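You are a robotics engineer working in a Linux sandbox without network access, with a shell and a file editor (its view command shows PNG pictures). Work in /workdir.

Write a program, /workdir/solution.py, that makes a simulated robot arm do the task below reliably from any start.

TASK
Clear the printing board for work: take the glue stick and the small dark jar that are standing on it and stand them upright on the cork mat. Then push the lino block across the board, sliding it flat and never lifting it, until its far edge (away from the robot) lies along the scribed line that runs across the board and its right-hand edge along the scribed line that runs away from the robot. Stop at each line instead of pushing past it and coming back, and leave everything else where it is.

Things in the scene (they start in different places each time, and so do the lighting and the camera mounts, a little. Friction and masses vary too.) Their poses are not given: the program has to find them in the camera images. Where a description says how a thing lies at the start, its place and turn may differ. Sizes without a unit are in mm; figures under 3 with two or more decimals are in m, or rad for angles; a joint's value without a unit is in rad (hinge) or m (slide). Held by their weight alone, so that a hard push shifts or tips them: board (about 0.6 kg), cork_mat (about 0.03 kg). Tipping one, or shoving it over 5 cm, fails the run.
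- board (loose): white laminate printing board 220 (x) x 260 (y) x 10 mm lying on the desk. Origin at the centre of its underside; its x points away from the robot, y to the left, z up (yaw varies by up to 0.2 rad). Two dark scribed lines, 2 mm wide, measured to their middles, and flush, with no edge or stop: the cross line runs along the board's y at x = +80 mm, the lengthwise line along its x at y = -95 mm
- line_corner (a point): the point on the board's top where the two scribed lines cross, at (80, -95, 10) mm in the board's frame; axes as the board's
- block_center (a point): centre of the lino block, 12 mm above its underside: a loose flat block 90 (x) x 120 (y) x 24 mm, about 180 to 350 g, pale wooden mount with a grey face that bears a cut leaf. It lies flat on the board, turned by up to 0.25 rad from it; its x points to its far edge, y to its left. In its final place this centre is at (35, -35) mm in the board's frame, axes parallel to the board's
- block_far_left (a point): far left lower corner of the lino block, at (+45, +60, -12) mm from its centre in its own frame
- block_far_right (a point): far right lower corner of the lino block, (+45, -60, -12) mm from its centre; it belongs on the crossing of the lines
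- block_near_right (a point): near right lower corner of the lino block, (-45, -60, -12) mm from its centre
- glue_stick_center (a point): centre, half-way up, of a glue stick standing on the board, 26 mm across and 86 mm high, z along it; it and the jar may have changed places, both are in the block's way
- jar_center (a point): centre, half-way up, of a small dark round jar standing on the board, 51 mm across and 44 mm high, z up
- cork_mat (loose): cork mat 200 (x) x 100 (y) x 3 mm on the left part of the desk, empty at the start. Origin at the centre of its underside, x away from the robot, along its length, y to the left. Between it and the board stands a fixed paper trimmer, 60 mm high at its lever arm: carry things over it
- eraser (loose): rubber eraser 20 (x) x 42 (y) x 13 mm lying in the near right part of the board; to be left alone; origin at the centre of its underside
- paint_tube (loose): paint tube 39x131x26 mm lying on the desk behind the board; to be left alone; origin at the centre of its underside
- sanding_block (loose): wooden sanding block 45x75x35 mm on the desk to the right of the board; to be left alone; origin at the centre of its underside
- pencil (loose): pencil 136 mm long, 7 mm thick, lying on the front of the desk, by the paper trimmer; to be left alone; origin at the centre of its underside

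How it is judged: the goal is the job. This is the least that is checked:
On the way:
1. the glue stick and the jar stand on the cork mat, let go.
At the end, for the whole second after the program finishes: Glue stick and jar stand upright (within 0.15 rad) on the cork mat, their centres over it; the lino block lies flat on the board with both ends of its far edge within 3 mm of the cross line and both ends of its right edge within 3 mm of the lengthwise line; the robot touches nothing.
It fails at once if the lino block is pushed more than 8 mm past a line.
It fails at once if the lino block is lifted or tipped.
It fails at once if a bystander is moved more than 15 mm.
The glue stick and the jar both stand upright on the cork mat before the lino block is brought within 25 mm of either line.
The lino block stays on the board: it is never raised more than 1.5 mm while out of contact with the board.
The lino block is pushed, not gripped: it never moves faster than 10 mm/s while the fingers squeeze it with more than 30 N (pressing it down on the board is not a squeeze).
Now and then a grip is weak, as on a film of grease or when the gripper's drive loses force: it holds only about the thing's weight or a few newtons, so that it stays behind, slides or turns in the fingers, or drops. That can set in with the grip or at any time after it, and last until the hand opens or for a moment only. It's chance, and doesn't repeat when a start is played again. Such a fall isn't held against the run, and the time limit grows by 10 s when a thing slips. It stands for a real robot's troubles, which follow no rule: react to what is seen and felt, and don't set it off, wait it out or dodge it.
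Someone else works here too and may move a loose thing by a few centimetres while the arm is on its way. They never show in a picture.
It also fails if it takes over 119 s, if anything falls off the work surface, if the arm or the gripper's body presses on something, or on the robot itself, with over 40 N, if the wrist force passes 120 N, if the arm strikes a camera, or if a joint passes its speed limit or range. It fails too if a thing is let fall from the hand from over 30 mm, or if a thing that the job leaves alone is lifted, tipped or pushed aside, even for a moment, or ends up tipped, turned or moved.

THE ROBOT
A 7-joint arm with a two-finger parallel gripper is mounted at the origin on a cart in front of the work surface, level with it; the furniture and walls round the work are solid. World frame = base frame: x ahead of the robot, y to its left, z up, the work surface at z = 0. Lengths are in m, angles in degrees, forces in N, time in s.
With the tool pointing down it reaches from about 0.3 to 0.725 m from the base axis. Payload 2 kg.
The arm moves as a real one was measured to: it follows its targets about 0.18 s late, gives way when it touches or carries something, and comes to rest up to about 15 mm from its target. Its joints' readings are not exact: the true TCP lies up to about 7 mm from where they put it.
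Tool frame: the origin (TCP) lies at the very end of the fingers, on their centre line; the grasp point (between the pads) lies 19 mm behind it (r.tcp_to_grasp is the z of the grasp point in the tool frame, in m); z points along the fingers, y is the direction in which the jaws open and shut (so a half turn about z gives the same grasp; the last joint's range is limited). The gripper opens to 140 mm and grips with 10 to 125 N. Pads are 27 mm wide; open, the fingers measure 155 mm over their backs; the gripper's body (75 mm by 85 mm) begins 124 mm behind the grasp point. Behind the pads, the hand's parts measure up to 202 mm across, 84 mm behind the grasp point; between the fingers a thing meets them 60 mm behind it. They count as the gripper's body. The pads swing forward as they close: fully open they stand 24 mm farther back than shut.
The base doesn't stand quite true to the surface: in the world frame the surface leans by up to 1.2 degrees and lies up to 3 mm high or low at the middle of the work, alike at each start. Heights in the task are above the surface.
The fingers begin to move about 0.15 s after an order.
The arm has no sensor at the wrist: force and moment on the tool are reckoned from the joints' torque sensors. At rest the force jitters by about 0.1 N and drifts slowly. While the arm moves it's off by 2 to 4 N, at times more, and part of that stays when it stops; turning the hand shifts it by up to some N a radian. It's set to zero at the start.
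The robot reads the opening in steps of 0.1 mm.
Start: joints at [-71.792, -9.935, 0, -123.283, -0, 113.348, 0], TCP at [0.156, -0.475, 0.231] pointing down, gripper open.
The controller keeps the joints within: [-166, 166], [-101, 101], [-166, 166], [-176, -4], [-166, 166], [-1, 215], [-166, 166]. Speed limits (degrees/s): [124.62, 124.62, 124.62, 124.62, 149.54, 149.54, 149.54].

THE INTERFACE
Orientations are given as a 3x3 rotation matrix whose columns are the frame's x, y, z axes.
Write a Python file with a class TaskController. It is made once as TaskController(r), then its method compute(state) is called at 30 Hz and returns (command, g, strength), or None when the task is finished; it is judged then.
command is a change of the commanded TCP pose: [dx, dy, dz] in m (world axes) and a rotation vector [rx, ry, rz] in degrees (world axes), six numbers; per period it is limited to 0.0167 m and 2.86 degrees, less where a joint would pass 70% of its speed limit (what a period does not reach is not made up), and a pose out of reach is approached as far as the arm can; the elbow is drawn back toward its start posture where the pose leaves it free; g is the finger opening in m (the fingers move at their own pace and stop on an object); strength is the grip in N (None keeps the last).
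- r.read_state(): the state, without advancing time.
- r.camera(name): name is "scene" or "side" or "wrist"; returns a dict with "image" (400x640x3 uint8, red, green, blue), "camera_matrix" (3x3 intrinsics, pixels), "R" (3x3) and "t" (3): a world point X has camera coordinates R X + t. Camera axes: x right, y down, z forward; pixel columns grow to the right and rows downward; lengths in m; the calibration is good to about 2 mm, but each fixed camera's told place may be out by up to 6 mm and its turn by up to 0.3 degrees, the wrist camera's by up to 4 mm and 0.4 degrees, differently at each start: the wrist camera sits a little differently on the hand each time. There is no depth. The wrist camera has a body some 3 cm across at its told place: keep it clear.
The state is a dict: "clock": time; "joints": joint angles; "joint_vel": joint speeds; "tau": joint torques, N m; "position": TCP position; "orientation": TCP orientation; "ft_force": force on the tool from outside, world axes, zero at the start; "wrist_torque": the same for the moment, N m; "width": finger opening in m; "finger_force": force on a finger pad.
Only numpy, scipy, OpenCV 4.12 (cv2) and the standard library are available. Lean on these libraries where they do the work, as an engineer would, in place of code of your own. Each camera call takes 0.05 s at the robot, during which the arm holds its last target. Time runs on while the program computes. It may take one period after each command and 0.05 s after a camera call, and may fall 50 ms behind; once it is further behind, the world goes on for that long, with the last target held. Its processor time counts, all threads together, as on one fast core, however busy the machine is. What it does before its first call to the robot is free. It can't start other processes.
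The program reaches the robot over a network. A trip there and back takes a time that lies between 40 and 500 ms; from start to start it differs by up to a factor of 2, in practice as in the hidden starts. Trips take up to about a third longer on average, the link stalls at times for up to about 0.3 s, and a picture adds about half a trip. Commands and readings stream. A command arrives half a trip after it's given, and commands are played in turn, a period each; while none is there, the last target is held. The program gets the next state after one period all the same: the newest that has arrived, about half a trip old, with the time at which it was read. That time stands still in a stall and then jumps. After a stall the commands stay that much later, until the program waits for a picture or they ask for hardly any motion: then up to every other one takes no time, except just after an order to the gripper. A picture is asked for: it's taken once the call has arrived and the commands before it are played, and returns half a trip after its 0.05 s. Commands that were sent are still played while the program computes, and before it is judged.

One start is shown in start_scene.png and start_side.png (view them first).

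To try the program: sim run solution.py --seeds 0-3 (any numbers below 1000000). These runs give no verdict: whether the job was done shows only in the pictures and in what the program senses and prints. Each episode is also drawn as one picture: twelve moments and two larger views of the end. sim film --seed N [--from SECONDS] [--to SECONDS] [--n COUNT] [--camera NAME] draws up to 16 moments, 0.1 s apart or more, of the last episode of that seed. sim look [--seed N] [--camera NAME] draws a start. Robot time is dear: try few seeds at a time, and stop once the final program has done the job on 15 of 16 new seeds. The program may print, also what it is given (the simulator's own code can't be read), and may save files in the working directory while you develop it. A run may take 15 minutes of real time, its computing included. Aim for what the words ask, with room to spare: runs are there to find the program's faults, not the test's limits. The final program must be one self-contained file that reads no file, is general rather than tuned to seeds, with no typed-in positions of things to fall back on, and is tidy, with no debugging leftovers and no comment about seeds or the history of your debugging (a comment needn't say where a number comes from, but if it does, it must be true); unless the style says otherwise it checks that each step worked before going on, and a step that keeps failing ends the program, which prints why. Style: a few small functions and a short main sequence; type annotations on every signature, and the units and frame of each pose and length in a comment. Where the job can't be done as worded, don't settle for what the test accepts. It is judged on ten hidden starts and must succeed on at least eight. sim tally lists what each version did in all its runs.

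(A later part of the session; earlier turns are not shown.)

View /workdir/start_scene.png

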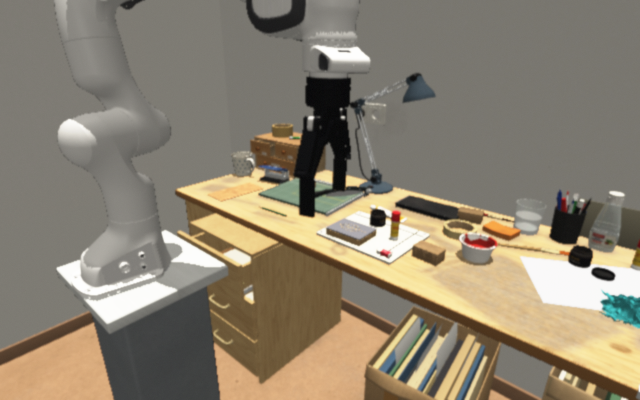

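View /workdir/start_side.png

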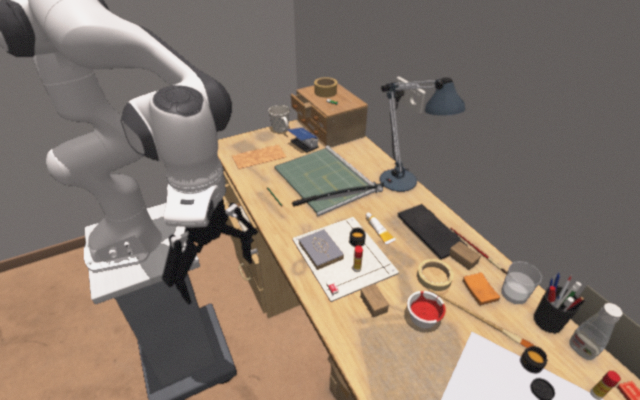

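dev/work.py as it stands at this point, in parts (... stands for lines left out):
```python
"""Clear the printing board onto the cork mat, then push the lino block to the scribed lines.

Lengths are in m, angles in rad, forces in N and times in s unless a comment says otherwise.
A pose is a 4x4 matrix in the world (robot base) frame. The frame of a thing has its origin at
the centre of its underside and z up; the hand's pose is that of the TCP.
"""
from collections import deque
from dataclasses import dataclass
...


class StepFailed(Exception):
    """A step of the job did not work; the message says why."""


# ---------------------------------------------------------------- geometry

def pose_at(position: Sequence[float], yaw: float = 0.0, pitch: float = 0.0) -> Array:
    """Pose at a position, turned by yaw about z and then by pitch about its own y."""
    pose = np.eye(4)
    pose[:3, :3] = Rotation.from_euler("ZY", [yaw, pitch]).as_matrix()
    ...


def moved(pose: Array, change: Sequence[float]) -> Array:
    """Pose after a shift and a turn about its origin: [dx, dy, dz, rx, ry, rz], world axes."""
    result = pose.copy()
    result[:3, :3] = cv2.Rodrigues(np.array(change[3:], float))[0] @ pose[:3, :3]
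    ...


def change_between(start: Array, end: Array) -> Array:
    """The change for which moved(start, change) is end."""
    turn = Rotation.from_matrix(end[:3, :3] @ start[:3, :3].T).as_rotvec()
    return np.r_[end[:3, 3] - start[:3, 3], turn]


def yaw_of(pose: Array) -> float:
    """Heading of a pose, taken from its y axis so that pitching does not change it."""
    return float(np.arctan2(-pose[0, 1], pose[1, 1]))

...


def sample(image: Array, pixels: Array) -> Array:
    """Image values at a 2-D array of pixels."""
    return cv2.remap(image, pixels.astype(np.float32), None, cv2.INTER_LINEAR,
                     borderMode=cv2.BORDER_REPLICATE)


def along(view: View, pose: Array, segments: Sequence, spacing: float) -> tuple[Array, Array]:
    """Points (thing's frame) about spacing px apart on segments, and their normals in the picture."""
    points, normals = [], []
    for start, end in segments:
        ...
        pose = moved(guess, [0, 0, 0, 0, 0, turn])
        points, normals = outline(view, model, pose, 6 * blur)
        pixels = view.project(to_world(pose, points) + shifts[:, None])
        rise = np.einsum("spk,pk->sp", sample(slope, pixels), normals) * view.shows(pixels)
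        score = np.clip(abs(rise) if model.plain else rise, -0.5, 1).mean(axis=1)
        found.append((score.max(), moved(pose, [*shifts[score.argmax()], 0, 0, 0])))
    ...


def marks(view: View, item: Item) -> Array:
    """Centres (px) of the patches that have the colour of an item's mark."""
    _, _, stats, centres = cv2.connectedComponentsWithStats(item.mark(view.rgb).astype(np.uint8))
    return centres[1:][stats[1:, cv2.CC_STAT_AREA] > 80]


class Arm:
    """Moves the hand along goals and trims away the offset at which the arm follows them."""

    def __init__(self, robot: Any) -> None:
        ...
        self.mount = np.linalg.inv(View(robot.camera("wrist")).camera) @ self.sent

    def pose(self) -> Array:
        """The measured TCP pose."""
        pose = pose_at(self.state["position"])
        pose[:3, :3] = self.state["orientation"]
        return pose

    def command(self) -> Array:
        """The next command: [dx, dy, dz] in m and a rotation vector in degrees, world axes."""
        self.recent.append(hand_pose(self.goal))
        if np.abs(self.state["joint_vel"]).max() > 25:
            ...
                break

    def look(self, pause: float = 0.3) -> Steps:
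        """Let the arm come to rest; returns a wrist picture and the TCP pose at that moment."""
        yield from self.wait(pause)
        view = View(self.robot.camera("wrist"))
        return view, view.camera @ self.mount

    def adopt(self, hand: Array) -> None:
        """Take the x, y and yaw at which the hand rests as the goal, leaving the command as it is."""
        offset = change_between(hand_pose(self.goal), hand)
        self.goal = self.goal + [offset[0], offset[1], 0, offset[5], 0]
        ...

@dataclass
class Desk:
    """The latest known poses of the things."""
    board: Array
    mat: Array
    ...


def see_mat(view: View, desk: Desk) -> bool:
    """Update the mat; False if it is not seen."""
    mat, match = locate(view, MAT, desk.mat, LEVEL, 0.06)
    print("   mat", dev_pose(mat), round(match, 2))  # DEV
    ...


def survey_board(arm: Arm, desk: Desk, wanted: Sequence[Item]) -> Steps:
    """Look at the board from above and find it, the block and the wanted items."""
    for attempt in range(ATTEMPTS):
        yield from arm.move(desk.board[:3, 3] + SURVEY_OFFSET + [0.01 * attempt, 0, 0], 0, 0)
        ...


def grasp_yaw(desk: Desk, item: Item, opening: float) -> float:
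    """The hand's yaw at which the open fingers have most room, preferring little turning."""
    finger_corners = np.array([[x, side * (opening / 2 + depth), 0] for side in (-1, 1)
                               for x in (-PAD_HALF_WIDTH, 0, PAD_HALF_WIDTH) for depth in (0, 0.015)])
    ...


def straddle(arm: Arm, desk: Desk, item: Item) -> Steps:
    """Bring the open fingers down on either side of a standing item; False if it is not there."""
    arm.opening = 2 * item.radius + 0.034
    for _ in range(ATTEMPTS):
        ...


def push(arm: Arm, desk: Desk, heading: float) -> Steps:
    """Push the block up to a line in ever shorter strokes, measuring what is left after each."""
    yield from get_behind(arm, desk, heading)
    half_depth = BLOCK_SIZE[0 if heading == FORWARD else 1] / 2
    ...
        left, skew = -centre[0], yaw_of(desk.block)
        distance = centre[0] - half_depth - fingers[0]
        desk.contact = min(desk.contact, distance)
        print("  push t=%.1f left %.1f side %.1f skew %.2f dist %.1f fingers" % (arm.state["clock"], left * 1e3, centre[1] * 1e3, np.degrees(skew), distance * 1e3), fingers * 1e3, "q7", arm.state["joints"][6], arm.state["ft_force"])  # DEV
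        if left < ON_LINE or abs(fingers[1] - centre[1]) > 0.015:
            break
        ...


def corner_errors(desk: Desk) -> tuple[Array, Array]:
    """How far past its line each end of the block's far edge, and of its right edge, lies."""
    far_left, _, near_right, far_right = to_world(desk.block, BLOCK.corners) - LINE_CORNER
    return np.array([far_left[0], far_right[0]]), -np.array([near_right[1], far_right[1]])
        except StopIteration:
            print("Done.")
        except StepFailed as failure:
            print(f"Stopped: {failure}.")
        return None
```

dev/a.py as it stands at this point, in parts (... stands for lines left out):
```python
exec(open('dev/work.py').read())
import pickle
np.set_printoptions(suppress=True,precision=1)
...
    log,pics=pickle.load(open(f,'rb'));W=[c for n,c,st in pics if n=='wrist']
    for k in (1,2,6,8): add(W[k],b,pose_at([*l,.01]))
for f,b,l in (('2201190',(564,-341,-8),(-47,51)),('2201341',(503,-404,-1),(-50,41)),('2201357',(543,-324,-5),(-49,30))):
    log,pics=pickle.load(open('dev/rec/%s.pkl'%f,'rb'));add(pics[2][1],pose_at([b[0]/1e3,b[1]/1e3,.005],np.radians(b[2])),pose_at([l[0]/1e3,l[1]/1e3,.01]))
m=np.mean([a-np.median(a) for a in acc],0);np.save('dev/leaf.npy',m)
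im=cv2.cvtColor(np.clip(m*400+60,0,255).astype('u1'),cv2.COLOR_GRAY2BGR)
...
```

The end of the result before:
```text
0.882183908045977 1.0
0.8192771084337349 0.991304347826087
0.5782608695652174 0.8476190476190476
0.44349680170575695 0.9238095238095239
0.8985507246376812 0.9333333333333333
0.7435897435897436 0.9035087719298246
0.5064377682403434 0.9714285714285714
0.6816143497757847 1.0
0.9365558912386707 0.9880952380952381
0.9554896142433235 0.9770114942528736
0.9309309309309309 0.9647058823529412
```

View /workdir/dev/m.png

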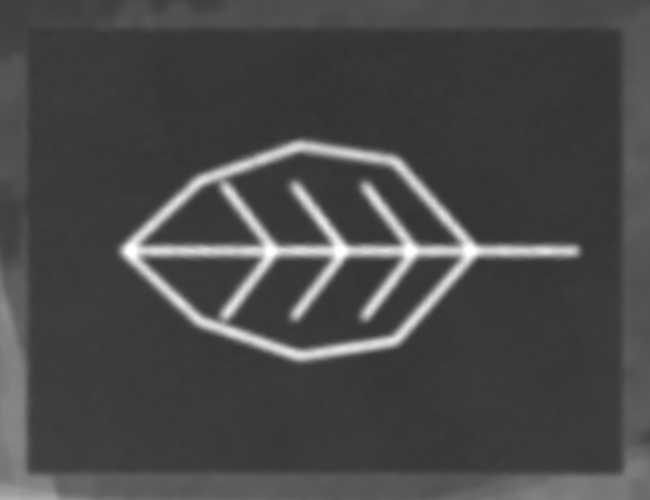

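```bash
cd /workdir; cat > dev/work.py <<'E'
"""Clear the printing board onto the cork mat, then push the lino block to the scribed lines.

Lengths are in m, angles in rad, forces in N and times in s unless a comment says otherwise.
Points, heights and poses (4x4 matrices) are in the world (robot base) frame unless a comment says
otherwise. A thing's own frame has its origin at the centre of its underside and z up through it.
"""
from collections import deque
from dataclasses import dataclass
from typing import Any, Callable, Generator, Optional, Sequence

import cv2
import numpy as np
from scipy.ndimage import gaussian_filter1d
from scipy.optimize import least_squares
from scipy.spatial.transform import Rotation

cv2.setNumThreads(1)

Array = np.ndarray
Feature = Callable[[Array], Array]  # maps RGB values to one number each
Fit = tuple[Array, float]  # a thing's pose and the share of its outline and lines found there
Steps = Generator[Array, None, Any]  # yields one arm command per control period


class StepFailed(Exception):
    """A step of the job did not work; the message says why."""


# ---------------------------------------------------------------- geometry

def pose_at(position: Sequence[float], yaw: float = 0.0, pitch: float = 0.0) -> Array:
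    """Pose at a position, turned by yaw about z and then by pitch about its own y."""
    pose = np.eye(4)
    pose[:3, :3] = Rotation.from_euler("ZY", [yaw, pitch]).as_matrix()
    pose[:3, 3] = position
    return pose


def moved(pose: Array, change: Sequence[float]) -> Array:
    """Pose after a shift and a turn about its origin: [dx, dy, dz, rx, ry, rz], world axes."""
    result = pose.copy()
    result[:3, :3] = cv2.Rodrigues(np.array(change[3:], float))[0] @ pose[:3, :3]
    result[:3, 3] += change[:3]
    return result


def change_between(start: Array, end: Array) -> Array:
    """The change for which moved(start, change) is end."""
    turn = Rotation.from_matrix(end[:3, :3] @ start[:3, :3].T).as_rotvec()
    return np.r_[end[:3, 3] - start[:3, 3], turn]


def to_world(pose: Array, points: Any) -> Array:
    """Points given in the frame of a pose, in the frame that the pose is given in."""
    return np.asarray(points) @ pose[:3, :3].T + pose[:3, 3]


def to_local(pose: Array, points: Any) -> Array:
    """The inverse of to_world."""
    return (np.asarray(points) - pose[:3, 3]) @ pose[:3, :3]


def yaw_of(pose: Array) -> float:
    """Heading of a pose, taken from its y axis so that pitching does not change it."""
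    return float(np.arctan2(-pose[0, 1], pose[1, 1]))


def box(size: Array, heights: Sequence[float]) -> Array:
    """Corners of a size[0] x size[1] rectangle at each height, in a thing's frame."""
    return np.array([[x * size[0] / 2, y * size[1] / 2, z] for z in heights
                     for x, y in ((1, 1), (-1, 1), (-1, -1), (1, -1))])


def cylinder(radius: float, heights: Sequence[float]) -> Array:
    """Points on a circle at each height, in a thing's frame."""
    angles = np.linspace(0, 2 * np.pi, 24, endpoint=False)
    return np.array([[radius * np.cos(a), radius * np.sin(a), z] for z in heights for a in angles])


# ---------------------------------------------------------------- how the things look

# Ratios of colours hardly change in a shadow. The 8 counts added keep down the noise of black.
def warmth(rgb: Array) -> Array:
    return np.log((rgb[..., 0] + 8) / (rgb[..., 2] + 8))


def coolness(rgb: Array) -> Array:
    return -warmth(rgb)


def greenness(rgb: Array) -> Array:
    return np.log((rgb[..., 1] + 8) / (rgb[..., 0] + 8))


def lightness(rgb: Array) -> Array:
    return np.log(rgb[..., 1] + 8)


def is_red(rgb: Array) -> Array:
    return greenness(rgb) < -0.6


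def is_ochre(rgb: Array) -> Array:
    """Picks the pixels of a picture that are clearly warmer than the desk, but not red."""
    warm = warmth(rgb)
    return (warm > np.percentile(warm[::8, ::8], 75) + 0.22) & ~is_red(rgb)


@dataclass(frozen=True, eq=False)
class Model:
    """How a thing shows in a picture. Points are in the thing's frame."""
    corners: Array  # the convex hull of their pixels is the outline
    feature: Feature  # lower inside the outline than outside
    contrast: float  # the step in the feature that makes a clear edge
    plain: bool = False  # evenly coloured: the outline is the first edge met from the inside
    lines: Sequence = ()  # the two ends of each thin line on it
    line_feature: Feature = lightness  # lower on the lines than beside them


@dataclass(frozen=True, eq=False)
class Item:
    """A round thing that is to be stood on the mat. Heights are in its own frame."""
    name: str
    radius: float
    height: float
    grip_height: float  # of the TCP
    mark: Feature  # picks the pixels of its coloured part
    mark_height: float
    top: Model  # what shows best from above while it stands
    whole: Model


BOARD_SIZE = np.array([0.220, 0.260, 0.010])
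BLOCK_SIZE = np.array([0.090, 0.120, 0.024])
MAT_SIZE = np.array([0.200, 0.100, 0.003])
LINE_CORNER = np.array([0.080, -0.095, 0.010])  # board's frame
BLOCK_GOAL = LINE_CORNER + [-BLOCK_SIZE[0] / 2, BLOCK_SIZE[1] / 2, 0]  # board's frame
SCRIBED_LINES = LINE_CORNER + [[[0, -0.02, 0], [0, 0.21, 0]], [[-0.17, 0, 0], [0.015, 0, 0]]]

# The leaf cut in the block's face, in the block's frame, as measured in wrist pictures.
LEAF_RIM = np.array([[0, 40, 24], [14, 25, 24], [21, 5, 24], [18, -15, 24], [0, -30, 24]]) / 1000
LEAF = [*zip(LEAF_RIM, LEAF_RIM[1:]), *zip(LEAF_RIM * [-1, 1, 1], LEAF_RIM[1:] * [-1, 1, 1]),
        (LEAF_RIM[0], LEAF_RIM[-1] - [0, 0.02, 0])]

BOARD = Model(box(BOARD_SIZE, [0, BOARD_SIZE[2]]), warmth, 0.2, lines=list(SCRIBED_LINES))
BLOCK = Model(box(BLOCK_SIZE - 0.001, [BLOCK_SIZE[2]]), lightness, 0.15, True, LEAF, coolness)
MAT = Model(box(MAT_SIZE, [MAT_SIZE[2]]), greenness, 0.06)
JAR_WALL = Model(np.vstack([cylinder(0.025, [0.005, 0.035]), cylinder(0.0215, [0.044])]), lightness, 0.4)
JAR = Item("jar", 0.0255, 0.044, 0.018, is_ochre, 0.035, JAR_WALL, JAR_WALL)
GLUE = Item("glue stick", 0.013, 0.086, 0.040, is_red, 0.073,
            Model(cylinder(0.0123, [0.061, 0.085]), greenness, 0.3),
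            Model(cylinder(0.012, [0.008, 0.085]), coolness, 0.2))

# Spread of a guess about the true pose: [x, y, z, rx, ry, rz], world axes; 0 holds it fixed.
FREE = np.array([0.02, 0.02, 0.005, 0.005, 0.005, 0.1])
LEVEL = np.array([0.02, 0.02, 0.003, 0, 0, 0.1])
SLIDING = np.array([0.02, 0.02, 0, 0, 0, 0.1])


# ---------------------------------------------------------------- finding them in pictures

class View:
    """One picture with its calibration. Pixels are (column, row)."""

    def __init__(self, shot: dict) -> None:
        self.rgb = shot["image"].astype(np.float32)
        self.matrix = shot["camera_matrix"] @ np.c_[shot["R"], shot["t"]]
        self.focal = shot["camera_matrix"][0, 0]  # px
        self.eye = -shot["R"].T @ shot["t"]
        self.camera = pose_at(self.eye)
        self.camera[:3, :3] = shot["R"].T

    def project(self, points: Array) -> Array:
        scaled = points @ self.matrix[:, :3].T + self.matrix[:, 3]
        return scaled[..., :2] / scaled[..., 2:]

    def point_at(self, pixel: Array, height: float) -> Array:
        """The point at a height that is seen at a pixel."""
        ray = np.linalg.solve(self.matrix[:, :3], [*pixel, 1.0])
        return self.eye + ray * (height - self.eye[2]) / ray[2]

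    def shows(self, pixels: Array) -> Array:
        return np.all((pixels > 3) & (pixels < np.array(self.rgb.shape[1::-1]) - 4), axis=-1)


def sample(image: Array, pixels: Array) -> Array:
    """Image values at a 2-D array of pixels."""
    return cv2.remap(image, pixels.astype(np.float32), None, cv2.INTER_LINEAR,
                     borderMode=cv2.BORDER_REPLICATE)


def best(fits: Sequence[tuple]) -> tuple:
    """The (pose, score) pair with the highest score; (None, 0) if there is none."""
    return max(fits, key=lambda fit: fit[1], default=(None, 0))


def along(view: View, pose: Array, segments: Sequence, spacing: float) -> tuple[Array, Array]:
    """Points (thing's frame) about spacing px apart on segments, and their normals in the picture."""
    points, normals = [], []
    for start, end in segments:
        run = np.diff(view.project(to_world(pose, [start, end])), axis=0)[0]
        length = np.linalg.norm(run) + 1e-9
        count = int(np.clip(length / spacing, 1, 200))
        points.append(np.linspace(start, end, 2 * count + 1)[1::2])
        normals.append(np.tile([run[1] / length, -run[0] / length], (count, 1)))
    return np.vstack(points), np.vstack(normals)


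def outline(view: View, model: Model, pose: Array, spacing: float) -> tuple[Array, Array]:
    """Points (thing's frame) on the outline of a thing, and their outward normals in the picture."""
    pixels = view.project(to_world(pose, model.corners)).astype(np.float32)
    hull = model.corners[cv2.convexHull(pixels, returnPoints=False).ravel()]
    return along(view, pose, list(zip(hull, np.roll(hull, -1, axis=0))), spacing)


def search(view: View, model: Model, guess: Array, reach: Sequence[float], step: float,
           turns: Sequence[float]) -> Array:
    """The pose that best explains the edges and lines, among shifts within +-reach (x, y) and turns."""
    blur = max(1.0, 0.5 * step * view.focal / np.linalg.norm(view.eye - guess[:3, 3]))  # px
    smooth = cv2.GaussianBlur(model.feature(view.rgb), (0, 0), blur)
    slope = cv2.merge(np.gradient(smooth)[::-1]) * (2.5 * blur / model.contrast)
    grooves = cv2.morphologyEx(model.line_feature(view.rgb), cv2.MORPH_BLACKHAT, np.ones((7, 7)))
    grooves = cv2.GaussianBlur(np.minimum(grooves / 0.4, 1), (0, 0), blur) * blur
    shifts = np.mgrid[-reach[0]:reach[0]:step, -reach[1]:reach[1]:step, 0:1].reshape(3, -1).T
    found = []
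    for turn in turns:
        pose = moved(guess, [0, 0, 0, 0, 0, turn])
        points, normals = outline(view, model, pose, 7 * blur)
        pixels = view.project(to_world(pose, points) + shifts[:, None])
        rise = np.einsum("spk,pk->sp", sample(slope, pixels), normals) * view.shows(pixels)
        score = np.clip(abs(rise) if model.plain else rise, -0.5, 1).mean(axis=1)
        if model.lines:
            points = to_world(pose, along(view, pose, model.lines, 5 * blur)[0])
            score += sample(grooves, view.project(points + shifts[:, None])).mean(axis=1)
        found.append((moved(pose, [*shifts[score.argmax()], 0, 0, 0]), score.max()))
    return best(found)[0]


def find_edges(view: View, model: Model, pixels: Array, normals: Array, reach: float,
               on_line: bool) -> Array:
    """How far (px) along each normal the outline, or the thin line, lies; NaN where there is none."""
    offsets = np.arange(-reach - 2, reach + 2.1, 0.5)
    across = pixels[:, None] + offsets[:, None] * normals[:, None]
    tangents = normals[:, None, ::-1] * [1, -1]
    rgb = np.mean([sample(view.rgb, across + k * tangents) for k in (-1, 0, 1)], axis=0)
    if on_line:
        strength = 80 * gaussian_filter1d(model.line_feature(rgb), 2, order=2, mode="nearest")
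    elif model.plain:
        slope = gaussian_filter1d(rgb, 1, axis=1, order=1, mode="nearest")
        strength = 8 * np.linalg.norm(slope, axis=2) / (rgb[:, :1, 1] + 8) / model.contrast
    else:
        strength = 10 * gaussian_filter1d(model.feature(rgb), 1.5, order=1, mode="nearest") / model.contrast
    before, middle, after = strength[:, 3:-5], strength[:, 4:-4], strength[:, 5:-3]
    peaks = (middle > 1) & (middle >= before) & (middle > after)
    column = np.argmax(peaks if model.plain and not on_line else peaks * middle, axis=1)
    peak = np.arange(len(pixels)), column
    fraction = (before - after)[peak] / np.minimum(2 * (before - 2 * middle + after)[peak], -1e-9)
    return np.where(peaks[peak] & view.shows(pixels), offsets[4:-4][column] + 0.5 * fraction, np.nan)


def snap(view: View, model: Model, guess: Array, spread: Array) -> Fit:
    """Fit a thing's outline and lines to the picture, from a guess that is within a few px."""
    pose, scale = guess, np.diag(spread)[:, spread > 0]
    change = np.zeros(scale.shape[1])  # from the guess, in units of its spread
    for reach in (7, 3, 2):
        parts = [(*outline(view, model, pose, 4), False)]
        if model.lines:
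            parts.append((*along(view, pose, model.lines, 2), True))
        points, normals = (np.vstack([part[k] for part in parts]) for k in (0, 1))
        offsets = np.concatenate([find_edges(view, model, view.project(to_world(pose, p)), n, reach, on_line)
                                  for p, n, on_line in parts])
        pixels, seen = view.project(to_world(pose, points)), np.isfinite(offsets)

        def misfit(trial: Array) -> Array:
            shift = view.project(to_world(moved(guess, scale @ trial), points)) - pixels
            return np.r_[(np.sum(shift * normals, axis=1) - offsets)[seen], trial]

        fit = least_squares(misfit, change, loss="cauchy", f_scale=reach / 4, max_nfev=15, ftol=1e-4)
        change, pose = fit.x, moved(guess, scale @ fit.x)
    return pose, np.sum(abs(fit.fun[:seen.sum()]) < 1) / len(points)


def locate(view: View, model: Model, guess: Array, spread: Array, reach: float, turn: float) -> Fit:
    """Search for a flat thing within +-reach and +-turn of a guess, then fit it."""
    turns = np.linspace(-turn, turn, 2 * round(turn / 0.06) + 1)
    return snap(view, model, search(view, model, guess, (reach, reach), 0.004, turns), spread)


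def marks(view: View, item: Item) -> Array:
    """Centres (px) of the patches that have the colour of an item's mark."""
    _, _, stats, centres = cv2.connectedComponentsWithStats(item.mark(view.rgb).astype(np.uint8))
    return centres[1:][stats[1:, cv2.CC_STAT_AREA] > 80]


def find_standing(view: View, item: Item, near: Array, reach: float,
                  spread: Array = SLIDING) -> Optional[Array]:
    """Pose of an item that stands within reach of a point and at its height, or None."""
    feet = [view.point_at(pixel, near[2] + item.mark_height) - [0, 0, item.mark_height]
            for pixel in marks(view, item)]
    pose, match = best([snap(view, item.top, pose_at(foot), spread) for foot in feet
                        if np.linalg.norm(foot - near) < reach])
    print("   standing", item.name, pose is not None and (pose[:3, 3] * 1e3).round(1), round(match, 2))  # DEV
    return pose_at(pose[:3, 3]) if match > 0.55 else None


def find_fallen(view: View, item: Item, near: Array, reach: float) -> Optional[Array]:
    """Pose of an item, standing or lying, within reach of a point and at about its height, or None."""
    fits = []
    for pixel in marks(view, item):
        mark = view.point_at(pixel, near[2] + item.radius)
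        if np.linalg.norm(mark - near) < reach:
            for yaw in np.radians(np.arange(0, 360, 15)):
                guess = pose_at(mark, yaw, np.pi / 2) @ pose_at([0, 0, -item.mark_height])
                fits.append(snap(view, item.whole, guess, LEVEL))
    lying, match = best(fits)
    standing = find_standing(view, item, near, reach, LEVEL)
    print("   lying", item.name, lying is not None and dev_pose(lying), round(match, 2), standing is not None and snap(view, item.whole, standing, SLIDING)[1])  # DEV
    if match > 0.6 and (standing is None or match > snap(view, item.whole, standing, SLIDING)[1]):
        return lying
    return standing


# ---------------------------------------------------------------- the arm

PERIOD = 1 / 30
TOOL_DOWN = np.diag([1.0, -1.0, -1.0, 1.0])
TURN_SPEED = 1.35  # rad/s
TRAVEL_SPEED, LIFT_SPEED, NEAR_SPEED, PUSH_SPEED, TOUCH_SPEED = 0.40, 0.18, 0.07, 0.04, 0.015  # m/s
CLEAR_HEIGHT = 0.155  # clears the trimmer, whose raised handle was measured to reach about 0.13
FULLY_OPEN = 0.140
PAD_HALF_WIDTH = 0.0135
GRIP_FORCE = 40.0
BUMP_FORCE = 30.0


def hand_pose(goal: Array) -> Array:
    """TCP pose for a goal [x, y, z, yaw, pitch].

    The yaw is the heading of the tool's x; it is not wrapped, so it tells how far the last joint is
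    wound. At pitch 0 the fingers point down; a positive pitch leans the wrist toward that heading.
    The wrist camera sits on the tool's -x side.
    """
    return pose_at(goal[:3], goal[3], goal[4]) @ TOOL_DOWN


class Arm:
    """Moves the hand along goals and trims away the offset at which the arm follows them."""

    def __init__(self, robot: Any) -> None:
        self.robot = robot
        self.state = robot.read_state()
        self.sent = self.pose()  # the commanded TCP pose
        self.goal = np.r_[self.sent[:3, 3], yaw_of(self.sent @ TOOL_DOWN), 0]
        self.trim = np.zeros(6)  # the change from the goal to the commanded pose
        self.recent = deque([self.sent], maxlen=40)  # goal poses that the arm may still be following
        self.opening = FULLY_OPEN
        self.mount = np.linalg.inv(View(robot.camera("wrist")).camera) @ self.sent  # TCP, camera's frame

    def pose(self) -> Array:
        """The measured TCP pose."""
        pose = pose_at(self.state["position"])
        pose[:3, :3] = self.state["orientation"]
        return pose

    def command(self) -> Array:
        """The next command: [dx, dy, dz] in m and a rotation vector in degrees, world axes."""
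        self.recent.append(hand_pose(self.goal))
        if np.abs(self.state["joint_vel"]).max() > 25:  # degrees/s; the old offset no longer holds
            self.trim *= 0.95
        else:
            pose, recent = self.pose(), np.array(self.recent)
            distance = np.sum(((recent - pose) * [0.07, 0.07, 0.07, 1]) ** 2, axis=(1, 2))
            bound = np.repeat([0.02, 0.07], 3)
            error = np.clip(change_between(pose, recent[distance.argmin()]), -bound / 2, bound / 2)
            self.trim = np.clip(self.trim + 0.9 * PERIOD * error, -bound, bound)
        change = change_between(self.sent, moved(self.recent[-1], self.trim))
        change /= max(1, np.linalg.norm(change[:3]) / 0.0165, np.linalg.norm(change[3:]) / 0.049)
        self.sent = moved(self.sent, change)
        return np.r_[change[:3], np.degrees(change[3:])]

    def wait(self, seconds: float) -> Steps:
        for _ in range(round(seconds / PERIOD)):
            yield self.command()

    def move(self, position: Array, yaw: Optional[float] = None, pitch: Optional[float] = None,
             speed: float = TRAVEL_SPEED, stop: Optional[Callable[[], bool]] = None) -> Steps:
        """Move the goal smoothly along a straight line. Returns True if stop() ended the move."""
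        start, force = self.goal, self.state["ft_force"]
        run = np.r_[position, start[3] if yaw is None else yaw, start[4] if pitch is None else pitch] - start
        seconds = max(np.linalg.norm(run[:3]) / speed, np.linalg.norm(run[3:]) / TURN_SPEED)
        pace = np.convolve(np.ones(int(seconds / PERIOD) + 1), np.hanning(10 + round(30 * speed))[1:-1])
        for share in np.cumsum(pace) / pace.sum():
            if stop and stop():
                return True
            if np.linalg.norm(self.state["ft_force"]) > np.linalg.norm(force) + BUMP_FORCE:
                raise StepFailed("the hand has run into something")
            self.goal = start + share * run
            yield self.command()
        return False

    def rise(self, height: float = CLEAR_HEIGHT) -> Steps:
        """Go straight up to a height, unless already there."""
        if height > self.goal[2] + 0.003:
            yield from self.move(np.r_[self.goal[:2], height], speed=LIFT_SPEED)

    def travel(self, position: Array, yaw: float, pitch: float = 0.0) -> Steps:
        """Go to a pose by a way that is clear of everything on the desk."""
        yield from self.rise()
        yield from self.move(np.r_[position[:2], max(position[2], CLEAR_HEIGHT)], yaw, pitch)
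        if position[2] < CLEAR_HEIGHT:
            yield from self.move(position, speed=LIFT_SPEED)

    def lower(self, position: Array, speed: float, limit: float, pitch: Optional[float] = None) -> Steps:
        """Go down to a position. Stays where the upward force has grown by limit and returns True."""
        before = self.state["ft_force"][2]

        def pressed() -> bool:
            return self.state["ft_force"][2] - before > limit

        touched = yield from self.move(position, None, pitch, speed, pressed)
        if touched:
            self.goal = np.r_[self.goal[:2], self.state["position"][2], self.goal[3:]]
        return touched

    def set_jaws(self, opening: float) -> Steps:
        """Order an opening and wait until the fingers have reached it or have closed on something."""
        closing, self.opening = opening < self.opening, opening
        for _ in range(50):
            yield self.command()
            if abs(self.state["width"] - opening) < 0.002 or closing and self.grips_firmly():
                break

    def grips_firmly(self) -> bool:
        return self.state["finger_force"] > GRIP_FORCE / 2

    def holds(self, item: Item) -> bool:
        """Whether the fingers stand about as far apart as an item is wide."""
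        return 0.7 < self.state["width"] / (2 * item.radius) < 1.2

    def look(self, pause: float = 0.3) -> Steps:
        """Let the arm come to rest; returns a wrist picture and the TCP pose at that moment."""
        yield from self.wait(pause)
        view = View(self.robot.camera("wrist"))
        return view, view.camera @ self.mount

    def adopt(self, hand: Array) -> None:
        """Take the x, y and yaw at which the hand rests as the goal, leaving the command as it is."""
        offset = change_between(hand_pose(self.goal), hand)
        self.goal = self.goal + [offset[0], offset[1], 0, offset[5], 0]
        self.trim = change_between(hand_pose(self.goal), self.sent)
        self.recent.clear()


# ---------------------------------------------------------------- keeping track of the desk

ATTEMPTS = 4
SURVEY_OFFSET = np.array([0.03, 0, 0.22])  # from a point to the TCP that looks down on it at yaw 0


@dataclass
class Desk:
    """The latest known poses of the things."""
    board: Array
    mat: Array
    block: Array  # in the board's frame
    items: dict[Item, Array]
    contact: float = PAD_HALF_WIDTH + 0.007  # from the TCP to a pushed face; shrinks to what is seen

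    def stands_on_mat(self, item: Item) -> bool:
        pose = self.items[item]
        room = MAT_SIZE / 2 - abs(to_local(self.mat, pose[:3, 3]))
        return pose[2, 2] > 0.9 and room[:2].min() > item.radius


def first_look(robot: Any) -> Desk:
    """Rough poses from the side picture: the board anywhere within reach, the mat on the left half."""
    view, turns = View(robot.camera("side")), np.linspace(-0.2, 0.2, 5)
    board = search(view, BOARD, pose_at([0.52, 0, 0]), (0.2, 0.6), 0.008, turns)
    mat = search(view, MAT, pose_at([0.52, 0.3, 0]), (0.2, 0.3), 0.006, turns)
    return Desk(board, mat, pose_at([0, 0, BOARD_SIZE[2]]), {})


def see_board(view: View, desk: Desk, reach: float) -> bool:
    """Update the board and the block, sought within +-reach; False if either is not seen."""
    board, match = best([snap(view, BOARD, desk.board, FREE),
                         locate(view, BOARD, desk.board, FREE, min(reach, 0.06), 0.18)])
    block, block_match = locate(view, BLOCK, board @ pose_at(desk.block[:3, 3]), SLIDING, reach, 0.36)
    block = np.linalg.inv(board) @ block
    print("   board", dev_pose(board), round(match, 2), "block", dev_pose(block)[[0, 1, 5]], round(block_match, 2))  # DEV
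    if match < 0.2 or block_match < 0.5:
        return False
    desk.board, desk.block = board, pose_at([*block[:2, 3], BOARD_SIZE[2]], yaw_of(block))
    return True


def see_mat(view: View, desk: Desk) -> bool:
    """Update the mat; False if it is not seen."""
    mat, match = locate(view, MAT, desk.mat, LEVEL, 0.07, 0.3)
    print("   mat", dev_pose(mat), round(match, 2))  # DEV
    if match > 0.5:
        desk.mat = mat
    return match > 0.5


def survey_board(arm: Arm, desk: Desk, wanted: Sequence[Item] = ()) -> Steps:
    """Look at the board from above and find it, the block and the wanted items."""
    for attempt in range(ATTEMPTS):
        yield from arm.travel(desk.board[:3, 3] + SURVEY_OFFSET, -0.3 * attempt)
        view, _ = yield from arm.look()
        if see_board(view, desk, 0.1):
            top = to_world(desk.board, [0, 0, BOARD_SIZE[2]])
            found = {item: find_standing(view, item, top, 0.18) for item in wanted}
            if all(pose is not None for pose in found.values()):
                desk.items.update(found)
                return
    raise StepFailed("the board, or one of the things on it, cannot be found")


def seek(arm: Arm, desk: Desk, item: Item) -> Steps:
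    """Find an item that is not where it should be, looking around the place where it last was."""
    yield from arm.rise()
    arm.opening = FULLY_OPEN
    for offset in ([0, 0, 0], [0, 0.15, 0], [-0.1, 0, 0], [0, -0.15, 0], [0.1, 0, 0]):
        spot = np.r_[desk.items[item][:2, 3], desk.board[2, 3]] + offset
        yield from arm.travel(spot + SURVEY_OFFSET, 0)
        view, _ = yield from arm.look()
        pose = find_fallen(view, item, spot, 0.25)
        if pose is not None:
            desk.items[item] = pose
            return
    raise StepFailed(f"the {item.name} cannot be found again")


# ---------------------------------------------------------------- clearing the board

JAW_ROOM = 0.017  # between an open finger and the item
MAT_SLOTS = np.array([[-0.05, 0, MAT_SIZE[2]], [0.05, 0, MAT_SIZE[2]]])  # mat's frame
SLIP_SHIFT = 7.0  # px by which the mark of a held item may move in the wrist picture
FALLEN_PITCH = 0.6  # of the hand as it takes a lying item; the rest of a right angle stands it up


def grasp_yaw(desk: Desk, item: Item) -> float:
    """The hand's yaw at which the open fingers have most room, preferring little turning."""
    fingers = np.array([[x, side * (item.radius + JAW_ROOM + depth), 0] for side in (-1, 1)
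                        for x in (-PAD_HALF_WIDTH, 0, PAD_HALF_WIDTH) for depth in (0, 0.015)])

    def merit(yaw: float) -> float:
        points = to_world(pose_at(desk.items[item][:3, 3], yaw), fingers)
        beyond_block = abs(to_local(desk.board @ desk.block, points)) - BLOCK_SIZE / 2
        beyond_board = abs(to_local(desk.board, points)) - BOARD_SIZE / 2
        room = [0.02, beyond_block[:, :2].max(axis=1).min(), max(0.015 - beyond_board[:, :2].max(), 0)]
        room += [np.linalg.norm((points - pose[:3, 3])[:, :2], axis=1).min() - other.radius
                 for other, pose in desk.items.items() if other is not item]
        return min(room) - 0.005 * abs(yaw)

    return max(np.radians(np.arange(-100, 81, 10)), key=merit)


def straddle_standing(arm: Arm, desk: Desk, item: Item) -> Steps:
    """Bring the open fingers down on either side of a standing item; False if it is not there."""
    for _ in range(ATTEMPTS):
        planned = desk.items[item][:3, 3]
        yield from arm.travel(planned + [0, 0, item.height + 0.03], grasp_yaw(desk, item))
        view, _ = yield from arm.look(0.4)
        seen = find_standing(view, item, planned, 0.08)
        if seen is None:
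            return False
        desk.items[item], foot = seen, seen[:3, 3]
        if np.linalg.norm(foot - planned) > 0.015:
            see_board(view, desk, 0.06)
            continue
        yield from arm.move(foot + [0, 0, item.height + 0.02], speed=NEAR_SPEED)
        if (yield from arm.lower(foot + [0, 0, item.grip_height], NEAR_SPEED, 10)):
            continue
        view, hand = yield from arm.look(0.4)
        seen = find_standing(view, item, foot, 0.08)
        if seen is None:
            continue
        desk.items[item], miss = seen, np.r_[(seen - hand)[:2, 3], 0]
        print("   miss", to_local(hand, seen[:3, 3]) * 1e3)  # DEV
        if np.linalg.norm(miss) < 0.012:
            arm.adopt(hand)
            yield from arm.move(arm.goal[:3] + miss, speed=NEAR_SPEED)
            return True
    return False


def straddle_lying(arm: Arm, desk: Desk, item: Item) -> Steps:
    """Bring the open fingers down astride a lying item, leaning toward its top; False if not seen."""
    def grip_point() -> Array:
        return to_world(desk.items[item], [0, 0, item.height / 2])

    def attitude() -> tuple[float, float]:
        turn = (yaw_of(desk.items[item]) + np.pi / 2) % (2 * np.pi) - np.pi / 2
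        return (turn, FALLEN_PITCH) if turn < np.pi / 2 else (turn - np.pi, -FALLEN_PITCH)

    yield from arm.travel(np.r_[grip_point()[:2], CLEAR_HEIGHT], attitude()[0])
    view, _ = yield from arm.look()
    seen = find_fallen(view, item, grip_point() - [0, 0, item.radius], 0.1)
    if seen is None or seen[2, 2] > 0.9:
        return False
    desk.items[item] = seen
    yield from arm.travel(np.r_[grip_point()[:2], CLEAR_HEIGHT], *attitude())
    if (yield from arm.lower(grip_point() + [0, 0, item.radius + 0.015], NEAR_SPEED, 10)):
        return False
    yield from arm.wait(0.5)
    yield from arm.lower(grip_point() - [0, 0, item.radius + 0.025], 2 * TOUCH_SPEED, 5)
    yield from arm.move(arm.goal[:3] + [0, 0, 0.006], speed=NEAR_SPEED)
    return True


def has_slipped(view: View, hand: Array, item: Item, held: Array) -> bool:
    """Whether an item's mark shows away from where it would if the item were at held (tool frame)."""
    expected = view.project(to_world(hand @ held, [0, 0, item.mark_height]))
    print("   shift", [np.round(m - expected, 1) for m in marks(view, item) if np.linalg.norm(m - expected) < 60])  # DEV
    return not np.any(np.linalg.norm(marks(view, item) - expected, axis=1) < SLIP_SHIFT)


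def set_down(arm: Arm, desk: Desk, item: Item, held: Array, spot: Array, speed: float) -> Steps:
    """Lower an item at held (tool frame) until it is felt to touch at a spot; let go and rise."""
    down = spot - hand_pose(arm.goal)[:3, :3] @ held[:3, 3]
    touched = yield from arm.lower(down + [0, 0, 0.012], speed, 8)
    if not touched:
        yield from arm.wait(0.4)
        touched = yield from arm.lower(down - [0, 0, 0.025], TOUCH_SPEED, 4)
    print("   touched", touched, (arm.state["position"] - down) * 1e3, arm.state["clock"])  # DEV
    yield from arm.wait(0.2)
    yield from arm.set_jaws(2 * (item.radius + JAW_ROOM))
    desk.items[item] = pose_at(spot)
    yield from arm.rise()


def pick_up(arm: Arm, desk: Desk, item: Item) -> Steps:
    """Grip the straddled item and try the grip. Returns its pose in the tool frame, or None."""
    yield from arm.set_jaws(0)
    yield from arm.wait(0.1)
    held = np.linalg.inv(arm.pose()) @ desk.items[item]
    held[1, 3] = 0  # the jaws have centred it
    print("   grip", arm.state["width"], arm.state["finger_force"], arm.state["clock"])  # DEV
    if arm.holds(item) and arm.grips_firmly():
        yield from arm.move(arm.goal[:3] + [0, 0, 0.016], speed=NEAR_SPEED)
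        view, hand = yield from arm.look()
        standing = desk.items[item][2, 2] > 0.9
        if arm.holds(item) and arm.grips_firmly() and not (standing and has_slipped(view, hand, item, held)):
            return held
        yield from arm.lower(arm.goal[:3] - [0, 0, 0.016], 2 * TOUCH_SPEED, 4)
        yield from arm.wait(0.3)
    print(f"The grip on the {item.name} is poor: letting go to try again.")
    yield from arm.set_jaws(2 * (item.radius + JAW_ROOM))
    yield from arm.rise()
    return None


def carry_to_mat(arm: Arm, desk: Desk, item: Item, held: Array) -> Steps:
    """Carry an item at held (tool frame) over the trimmer and stand it on the mat; False if it drops."""
    def dropped() -> bool:
        return not arm.holds(item)

    height = CLEAR_HEIGHT + np.linalg.norm(held[:3, 3])
    lookout = np.r_[to_world(desk.mat, MAT_SLOTS[1])[:2], height]
    if not (yield from arm.move(np.r_[arm.goal[:2], height], speed=LIFT_SPEED, stop=dropped)):
        yield from arm.move(lookout, yaw_of(desk.mat), 0, stop=dropped)
    if not dropped():
        view, hand = yield from arm.look()
    if dropped():
        print(f"The {item.name} has dropped from the hand.")
        desk.items[item] = pose_at(arm.state["position"])
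        return False
    if not see_mat(view, desk):
        raise StepFailed("the cork mat cannot be found")
    others = [pose[:3, 3] for other, pose in desk.items.items() if other is not item]
    spot = max(to_world(desk.mat, MAT_SLOTS), key=lambda slot: min(0.2, *np.linalg.norm(slot - others, axis=1)))
    pitch = -np.arctan2(held[0, 2], -held[2, 2])  # stands the item upright
    yaw = yaw_of(desk.mat) - (np.sign(pitch) * np.pi / 2 if abs(pitch) > 0.3 else 0)  # a lean is to the right
    over = spot - hand_pose(np.r_[spot, yaw, pitch])[:3, :3] @ held[:3, 3]
    yield from arm.move(np.r_[over[:2], height], yaw, pitch, LIFT_SPEED)
    speed = NEAR_SPEED if has_slipped(view, hand, item, held) else LIFT_SPEED
    yield from set_down(arm, desk, item, held, spot, speed)
    return True


def check_mat(arm: Arm, desk: Desk) -> Steps:
    """Look again at the items that were put on the mat, and seek any that does not stand there."""
    placed = [item for item in desk.items if desk.stands_on_mat(item)]
    if abs(arm.goal[4]) > 0.3:
        yield from arm.travel(arm.goal[:3], yaw_of(desk.mat))
    view, _ = yield from arm.look(0.1)
    see_mat(view, desk)
    for item in placed:
        seen = find_standing(view, item, desk.items[item][:3, 3], 0.06)
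        if seen is None or snap(view, item.whole, seen, SLIDING)[1] < 0.5:
            yield from seek(arm, desk, item)
        else:
            print("   whole", snap(view, item.whole, seen, SLIDING)[1])  # DEV
            desk.items[item] = seen


def clear_board(arm: Arm, desk: Desk) -> Steps:
    """Stand the items on the mat, the tall one first so that it is out of the hand's way."""
    tries = dict.fromkeys((GLUE, JAR), 0)
    while item := next((item for item in tries if not desk.stands_on_mat(item)), None):
        tries[item] += 1
        if tries[item] > ATTEMPTS:
            raise StepFailed(f"the {item.name} could not be stood on the mat")
        arm.opening = 2 * (item.radius + JAW_ROOM)
        straddle = straddle_standing if desk.items[item][2, 2] > 0.9 else straddle_lying
        if not (yield from straddle(arm, desk, item)):
            yield from seek(arm, desk, item)
        elif (held := (yield from pick_up(arm, desk, item))) is not None:
            if (yield from carry_to_mat(arm, desk, item, held)):
                yield from check_mat(arm, desk)
            else:
                yield from seek(arm, desk, item)


# ---------------------------------------------------------------- pushing the block

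FORWARD, RIGHTWARD = 0.0, -np.pi / 2  # headings of the two pushes in the board's frame
PUSH_HEIGHT = 0.007  # of the TCP above the board; the spread finger tips stand a little higher
STEERING = 0.4  # sideways per forward travel at which the block still follows the two fingers
LEAN = 0.26  # of the hand, away from the trimmer's handle, where the rightward push begins
ON_LINE = 0.0007  # a push ends this near to its line
ACCEPTED = 0.002  # largest distance of a corner of the block from its line at the end


def push_frame(desk: Desk, heading: float) -> tuple[Array, Array]:
    """A frame at the block's final place with x along the push, and the block's origin in that frame."""
    frame = pose_at(BLOCK_GOAL, heading)
    return desk.board @ frame, to_local(frame, desk.block[:3, 3])


def get_behind(arm: Arm, desk: Desk, heading: float) -> Steps:
    """Lower the spread fingers just behind the block, with the camera ahead of them, above it."""
    def start() -> tuple[Array, float, float]:
        frame, centre = push_frame(desk, heading)
        rear = to_local(frame, to_world(desk.board @ desk.block, BLOCK.corners))[:, 0].min()
        yaw = yaw_of(desk.board) + heading + (-np.pi if heading == FORWARD else np.pi)
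        lean = LEAN if heading == RIGHTWARD and centre[0] < -0.035 else 0
        return to_world(frame, [rear - PAD_HALF_WIDTH - 0.012, centre[1], PUSH_HEIGHT]), yaw, -lean

    def above(position: Array, yaw: float, pitch: float, distance: float) -> Array:
        return to_world(pose_at(position, yaw, pitch), [0, 0, distance])

    arm.opening = 0.55 * BLOCK_SIZE[1 if heading == FORWARD else 0]
    for _ in range(ATTEMPTS):
        planned, yaw, pitch = start()
        yield from arm.travel(above(planned, yaw, pitch, CLEAR_HEIGHT - 0.015), yaw)
        view, _ = yield from arm.look()
        if not see_board(view, desk, 0.06):
            yield from survey_board(arm, desk)
            continue
        position, yaw, pitch = start()
        if np.linalg.norm(position - planned) < 0.02:
            yield from arm.move(above(position, yaw, pitch, 0.05), yaw, pitch, LIFT_SPEED)
            yield from arm.wait(0.3)
            if not (yield from arm.lower(position, NEAR_SPEED, 8)):
                return
    raise StepFailed("the fingers cannot be brought down behind the block")


def plan_stroke(centre: Array, skew: float, heading: float) -> tuple[float, float]:
    """How far to move the block along and across the push, from its origin in the push frame."""
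    stroke = -centre[0] * (0.72 if centre[0] < -0.005 else 0.95)
    if abs(skew) > 0.05:  # a straight stroke first squares it against the two fingers
        return min(stroke, 0.018), 0.0
    # Edging to the right on the way forward makes room for the hand beside the trimmer.
    across = -max(centre[1] - 0.005, 0) if heading == FORWARD else -centre[1]
    return stroke, float(np.clip(across, -STEERING * stroke, STEERING * stroke))


def push(arm: Arm, desk: Desk, heading: float) -> Steps:
    """Push the block up to a line in ever shorter strokes, measuring what is left after each."""
    yield from get_behind(arm, desk, heading)
    half_depth = BLOCK_SIZE[0 if heading == FORWARD else 1] / 2
    for _ in range(8):
        view, hand = yield from arm.look(0.45)
        if not see_board(view, desk, 0.03):
            break
        frame, centre = push_frame(desk, heading)
        fingers, skew = to_local(frame, hand[:3, 3]), yaw_of(desk.block)
        distance = centre[0] - half_depth - fingers[0]
        print("  push t=%.1f left %.1f side %.1f skew %.2f dist %.1f fingers" % (arm.state["clock"], -centre[0] * 1e3, centre[1] * 1e3, np.degrees(skew), distance * 1e3), fingers * 1e3, "q7 %.0f" % arm.state["joints"][6], arm.state["ft_force"])  # DEV
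        if centre[0] > -ON_LINE or abs(fingers[1] - centre[1]) > 0.018 or distance < 0.005:
            break
        desk.contact = min(desk.contact, distance)
        gap = max(distance - desk.contact - 0.001, 0)
        stroke, across = plan_stroke(centre, skew, heading)
        turn = -skew if gap == 0 and abs(skew) < 0.05 else 0
        arm.adopt(hand)
        end = [fingers[0] + gap + stroke, fingers[1] + across - turn * half_depth, PUSH_HEIGHT]
        yield from arm.move(to_world(frame, end), arm.goal[3] + turn, 0, PUSH_SPEED)
        desk.block = pose_at(to_world(pose_at(BLOCK_GOAL, heading), centre + [stroke, across, 0]))
    yield from arm.move(arm.goal[:3] - 0.012 * push_frame(desk, heading)[0][:3, 0], speed=NEAR_SPEED)
    yield from arm.move(to_world(hand_pose(arm.goal), [0, 0, -0.06]), speed=LIFT_SPEED)


def overshoots(desk: Desk) -> tuple[Array, Array]:
    """How far past its line each end of the block's far edge, and of its right edge, lies."""
    far_left, _, near_right, far_right = to_world(desk.block, box(BLOCK_SIZE, [0])) - LINE_CORNER
    return np.array([far_left[0], far_right[0]]), -np.array([near_right[1], far_right[1]])


def align_block(arm: Arm, desk: Desk) -> Steps:
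    """Push the block to the cross line, then to the lengthwise line, until it is seen on both."""
    for _ in range(ATTEMPTS + 2):
        far, right = overshoots(desk)
        print("errors", far * 1e3, right * 1e3, arm.state["clock"])  # DEV
        if max(abs(far).max(), abs(right).max()) < ACCEPTED:
            return
        if far.mean() < -ON_LINE - 0.1 * abs(right.mean()):  # less is made up on the way to the right
            yield from push(arm, desk, FORWARD)
        elif right.mean() < -ON_LINE:
            yield from push(arm, desk, RIGHTWARD)
        else:
            break
        view, _ = yield from arm.look(0.2)
        if not see_board(view, desk, 0.06):
            yield from survey_board(arm, desk)
    raise StepFailed("the block's edges could not be brought onto the lines")


# ---------------------------------------------------------------- the job

def job(arm: Arm) -> Steps:
    desk = first_look(arm.robot)
    yield from survey_board(arm, desk, (GLUE, JAR))
    yield from clear_board(arm, desk)
    yield from align_block(arm, desk)
    far, right = overshoots(desk)
    print(f"Done. Past the lines, in mm: far edge {np.round(far * 1e3, 1)}, right edge {np.round(right * 1e3, 1)}.")


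def dev_pose(p):  # DEV
    return np.r_[p[:3, 3] * 1e3, np.degrees(Rotation.from_matrix(p[:3, :3]).as_euler("xyz"))].round(1)  # DEV
# DEV
# DEV
class TaskController:
    """Plays the job, one command per call."""

    def __init__(self, r: Any) -> None:
        self.arm = Arm(r)
        self.steps = job(self.arm)

    def compute(self, state: dict) -> Optional[tuple[Array, float, float]]:
        self.arm.state = state
        try:
            return next(self.steps), self.arm.opening, GRIP_FORCE
        except StopIteration:
            return None
        except StepFailed as failure:
            print(f"Stopped: {failure}.")
            return None
E
cat > dev/a.py <<'E'
exec(open('dev/work.py').read())
import pickle,time
np.set_printoptions(suppress=True,precision=1)
for f in '2201170 2201171 2201190 2201189 2201341 2201357 2201373 2201375 2201518 2201550'.split():
    log,pics=pickle.load(open('dev/rec/%s.pkl'%f,'rb'))
    class R:
        def camera(s,n): return pics[1][1]
    t=time.time();d=first_look(R());t1=time.time();print(f,dev_pose(d.board),dev_pose(d.mat));v=View(pics[2][1]);see_board(v,d,.1);t2=time.time()
    for it in (GLUE,JAR): find_standing(v,it,to_world(d.board,[0,0,.01]),.18)
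    see_board(View(pics[3][1]),d,.03);print(round(t1-t,2),round(t2-t1,2),round(time.time()-t2,2))
E
OMP_NUM_THREADS=1 python3 dev/a.py
```

```text
2201170 [ 528.  -312.     0.     0.     0.   -11.5] [494.  354.    0.    0.    0.  -11.5]
   board [ 529.9 -327.7    3.4    0.1   -1.2   -8.3] 0.93 block [-56.1  54.3 -10. ] 0.92
   standing glue stick [ 530.5 -403.7   13.4] 1.0
   standing jar [ 586.1 -308.9   13.4] 1.0
   board [ 534.5 -325.7    2.5    0.5   -1.4   -8.3] 0.87 block [-55.8  54.7 -10. ] 0.97
0.27 0.3 0.22
2201171 [ 552. -336.    0.    0.    0.    0.] [506.  300.    0.    0.    0.   -5.7]
   board [ 549.3 -341.8    5.6   -0.7   -1.3    3.1] 0.92 block [-49.   41.    0.4] 0.84
   standing glue stick [ 599.5 -314.6   15.6] 1.0
   standing jar [ 538.9 -418.3   15.6] 1.0
   board [ 555.  -340.3    6.    -0.4   -1.4    3. ] 0.86 block [-49.2  41.2   0.5] 0.96
0.26 0.3 0.21
2201190 [ 560.  -336.     0.     0.     0.   -11.5] [500.  294.    0.    0.    0.  -11.5]
   board [ 564.4 -341.6    0.9    0.    -1.6   -8.2] 0.94 block [-46.9  51.6  -0.7] 0.99
   standing glue stick [ 620.2 -316.8   10.9] 1.0
   standing jar [ 567.3 -412.    10.9] 1.0
   board [ 570.5 -339.9    1.3    0.2   -1.5   -8.2] 0.83 block [-46.8  51.7  -0.7] 0.96
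0.25 0.31 0.18
2201189 [ 552.  -328.     0.     0.     0.    -5.7] [476.  282.    0.    0.    0.   -5.7]
   board [ 552.3 -343.1    2.6   -0.    -1.1   -3.9] 0.92 block [-59.5  62.2  -7.5] 0.91
   standing glue stick [ 535.3 -421.6   12.6] 1.0
   standing jar [ 607.5 -307.4   12.6] 1.0
   board [ 557.  -342.3    2.     0.2   -1.4   -3.9] 0.88 block [-59.3  63.1  -7.7] 0.95
0.25 0.3 0.2
2201341 [ 504. -392.    0.    0.    0.    0.] [482. 264.   0.   0.   0.   0.]
   board [ 503.7 -403.9    6.8   -0.4   -1.2   -1.5] 0.96 block [-50.   41.4   9.9] 0.98
   standing glue stick [ 475.9 -489.1   16.8] 1.0
   standing jar [ 549.3 -365.4   16.8] 0.92
   board [ 509.8 -402.4    7.1    0.    -1.4   -1.6] 0.93 block [-49.9  42.1   9.8] 0.97
0.24 0.3 0.22
2201357 [ 536.  -328.     0.     0.     0.    -5.7] [482.  312.    0.    0.    0.    5.7]
   board [ 541.9 -344.2    4.7    0.1   -1.5   -4.8] 0.94 block [-48.3  49.5  -6.4] 0.98
   standing glue stick [ 591.3 -329.9   14.7] 1.0
   standing jar [ 549.1 -417.5   14.7] 1.0
   board [ 548.2 -342.5    4.1    0.3   -1.5   -4.9] 0.85 block [-48.1  49.9  -6.5] 0.98
0.26 0.31 0.22
2201373 [ 536.  -336.     0.     0.     0.     5.7] [512. 270.   0.   0.   0.   0.]
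   board [ 539.1 -334.7    4.4   -0.2   -1.3    7.6] 0.91 block [-58.4  50.   -7. ] 0.91
   standing glue stick [ 584.4 -319.8   14.4] 1.0
   standing jar [ 533.7 -413.3   14.4] 1.0
   board [ 544.1 -332.9    3.6   -0.1   -1.3    7.6] 0.88 block [-58.7  50.2  -7. ] 0.92
0.24 0.3 0.22
2201375 [ 552.  -360.     0.     0.     0.     5.7] [494.  312.    0.    0.    0.   11.5]
   board [ 557.2 -375.3    5.5   -0.2   -0.8    7.6] 0.93 block [-59.7  49.1 -12.8] 0.91
   standing glue stick [ 478.  -467.1   15.5] 0.29
   standing jar [ 596.7 -335.8   15.5] 1.0
   board [ 562.8 -374.     4.9   -0.1   -1.1    7.5] 0.9 block [-59.7  49.1 -12.7] 0.97
0.24 0.31 0.18
2201518 [ 576.  -320.     0.     0.     0.    -5.7] [512.  306.    0.    0.    0.   11.5]
   board [ 582.3 -343.7    3.    -0.3   -1.5   -6.7] 0.92 block [-53.6  61.   -4.6] 0.98
   standing glue stick [ 640.3 -319.2   13. ] 1.0
   standing jar [ 553.7 -414.1   13. ] 1.0
   board [ 588.2 -341.8    3.8   -0.    -1.5   -6.7] 0.84 block [-53.5  61.4  -4.8] 0.96
0.26 0.32 0.22
2201550 [ 536.  -336.     0.     0.     0.   -11.5] [488.  342.    0.    0.    0.   -5.7]
   board [ 537.6 -344.3    3.2    0.2   -1.4   -9.6] 0.92 block [-45.6  53.2   0.3] 0.88
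   standing glue stick [ 595.1 -342.8   13.2] 1.0
   standing jar [ 525.1 -422.6   13.2] 1.0
   board [ 542.6 -342.     1.8    0.8   -1.5   -9.7] 0.85 block [-45.3  53.9   0.3] 0.91
0.26 0.32 0.24
```

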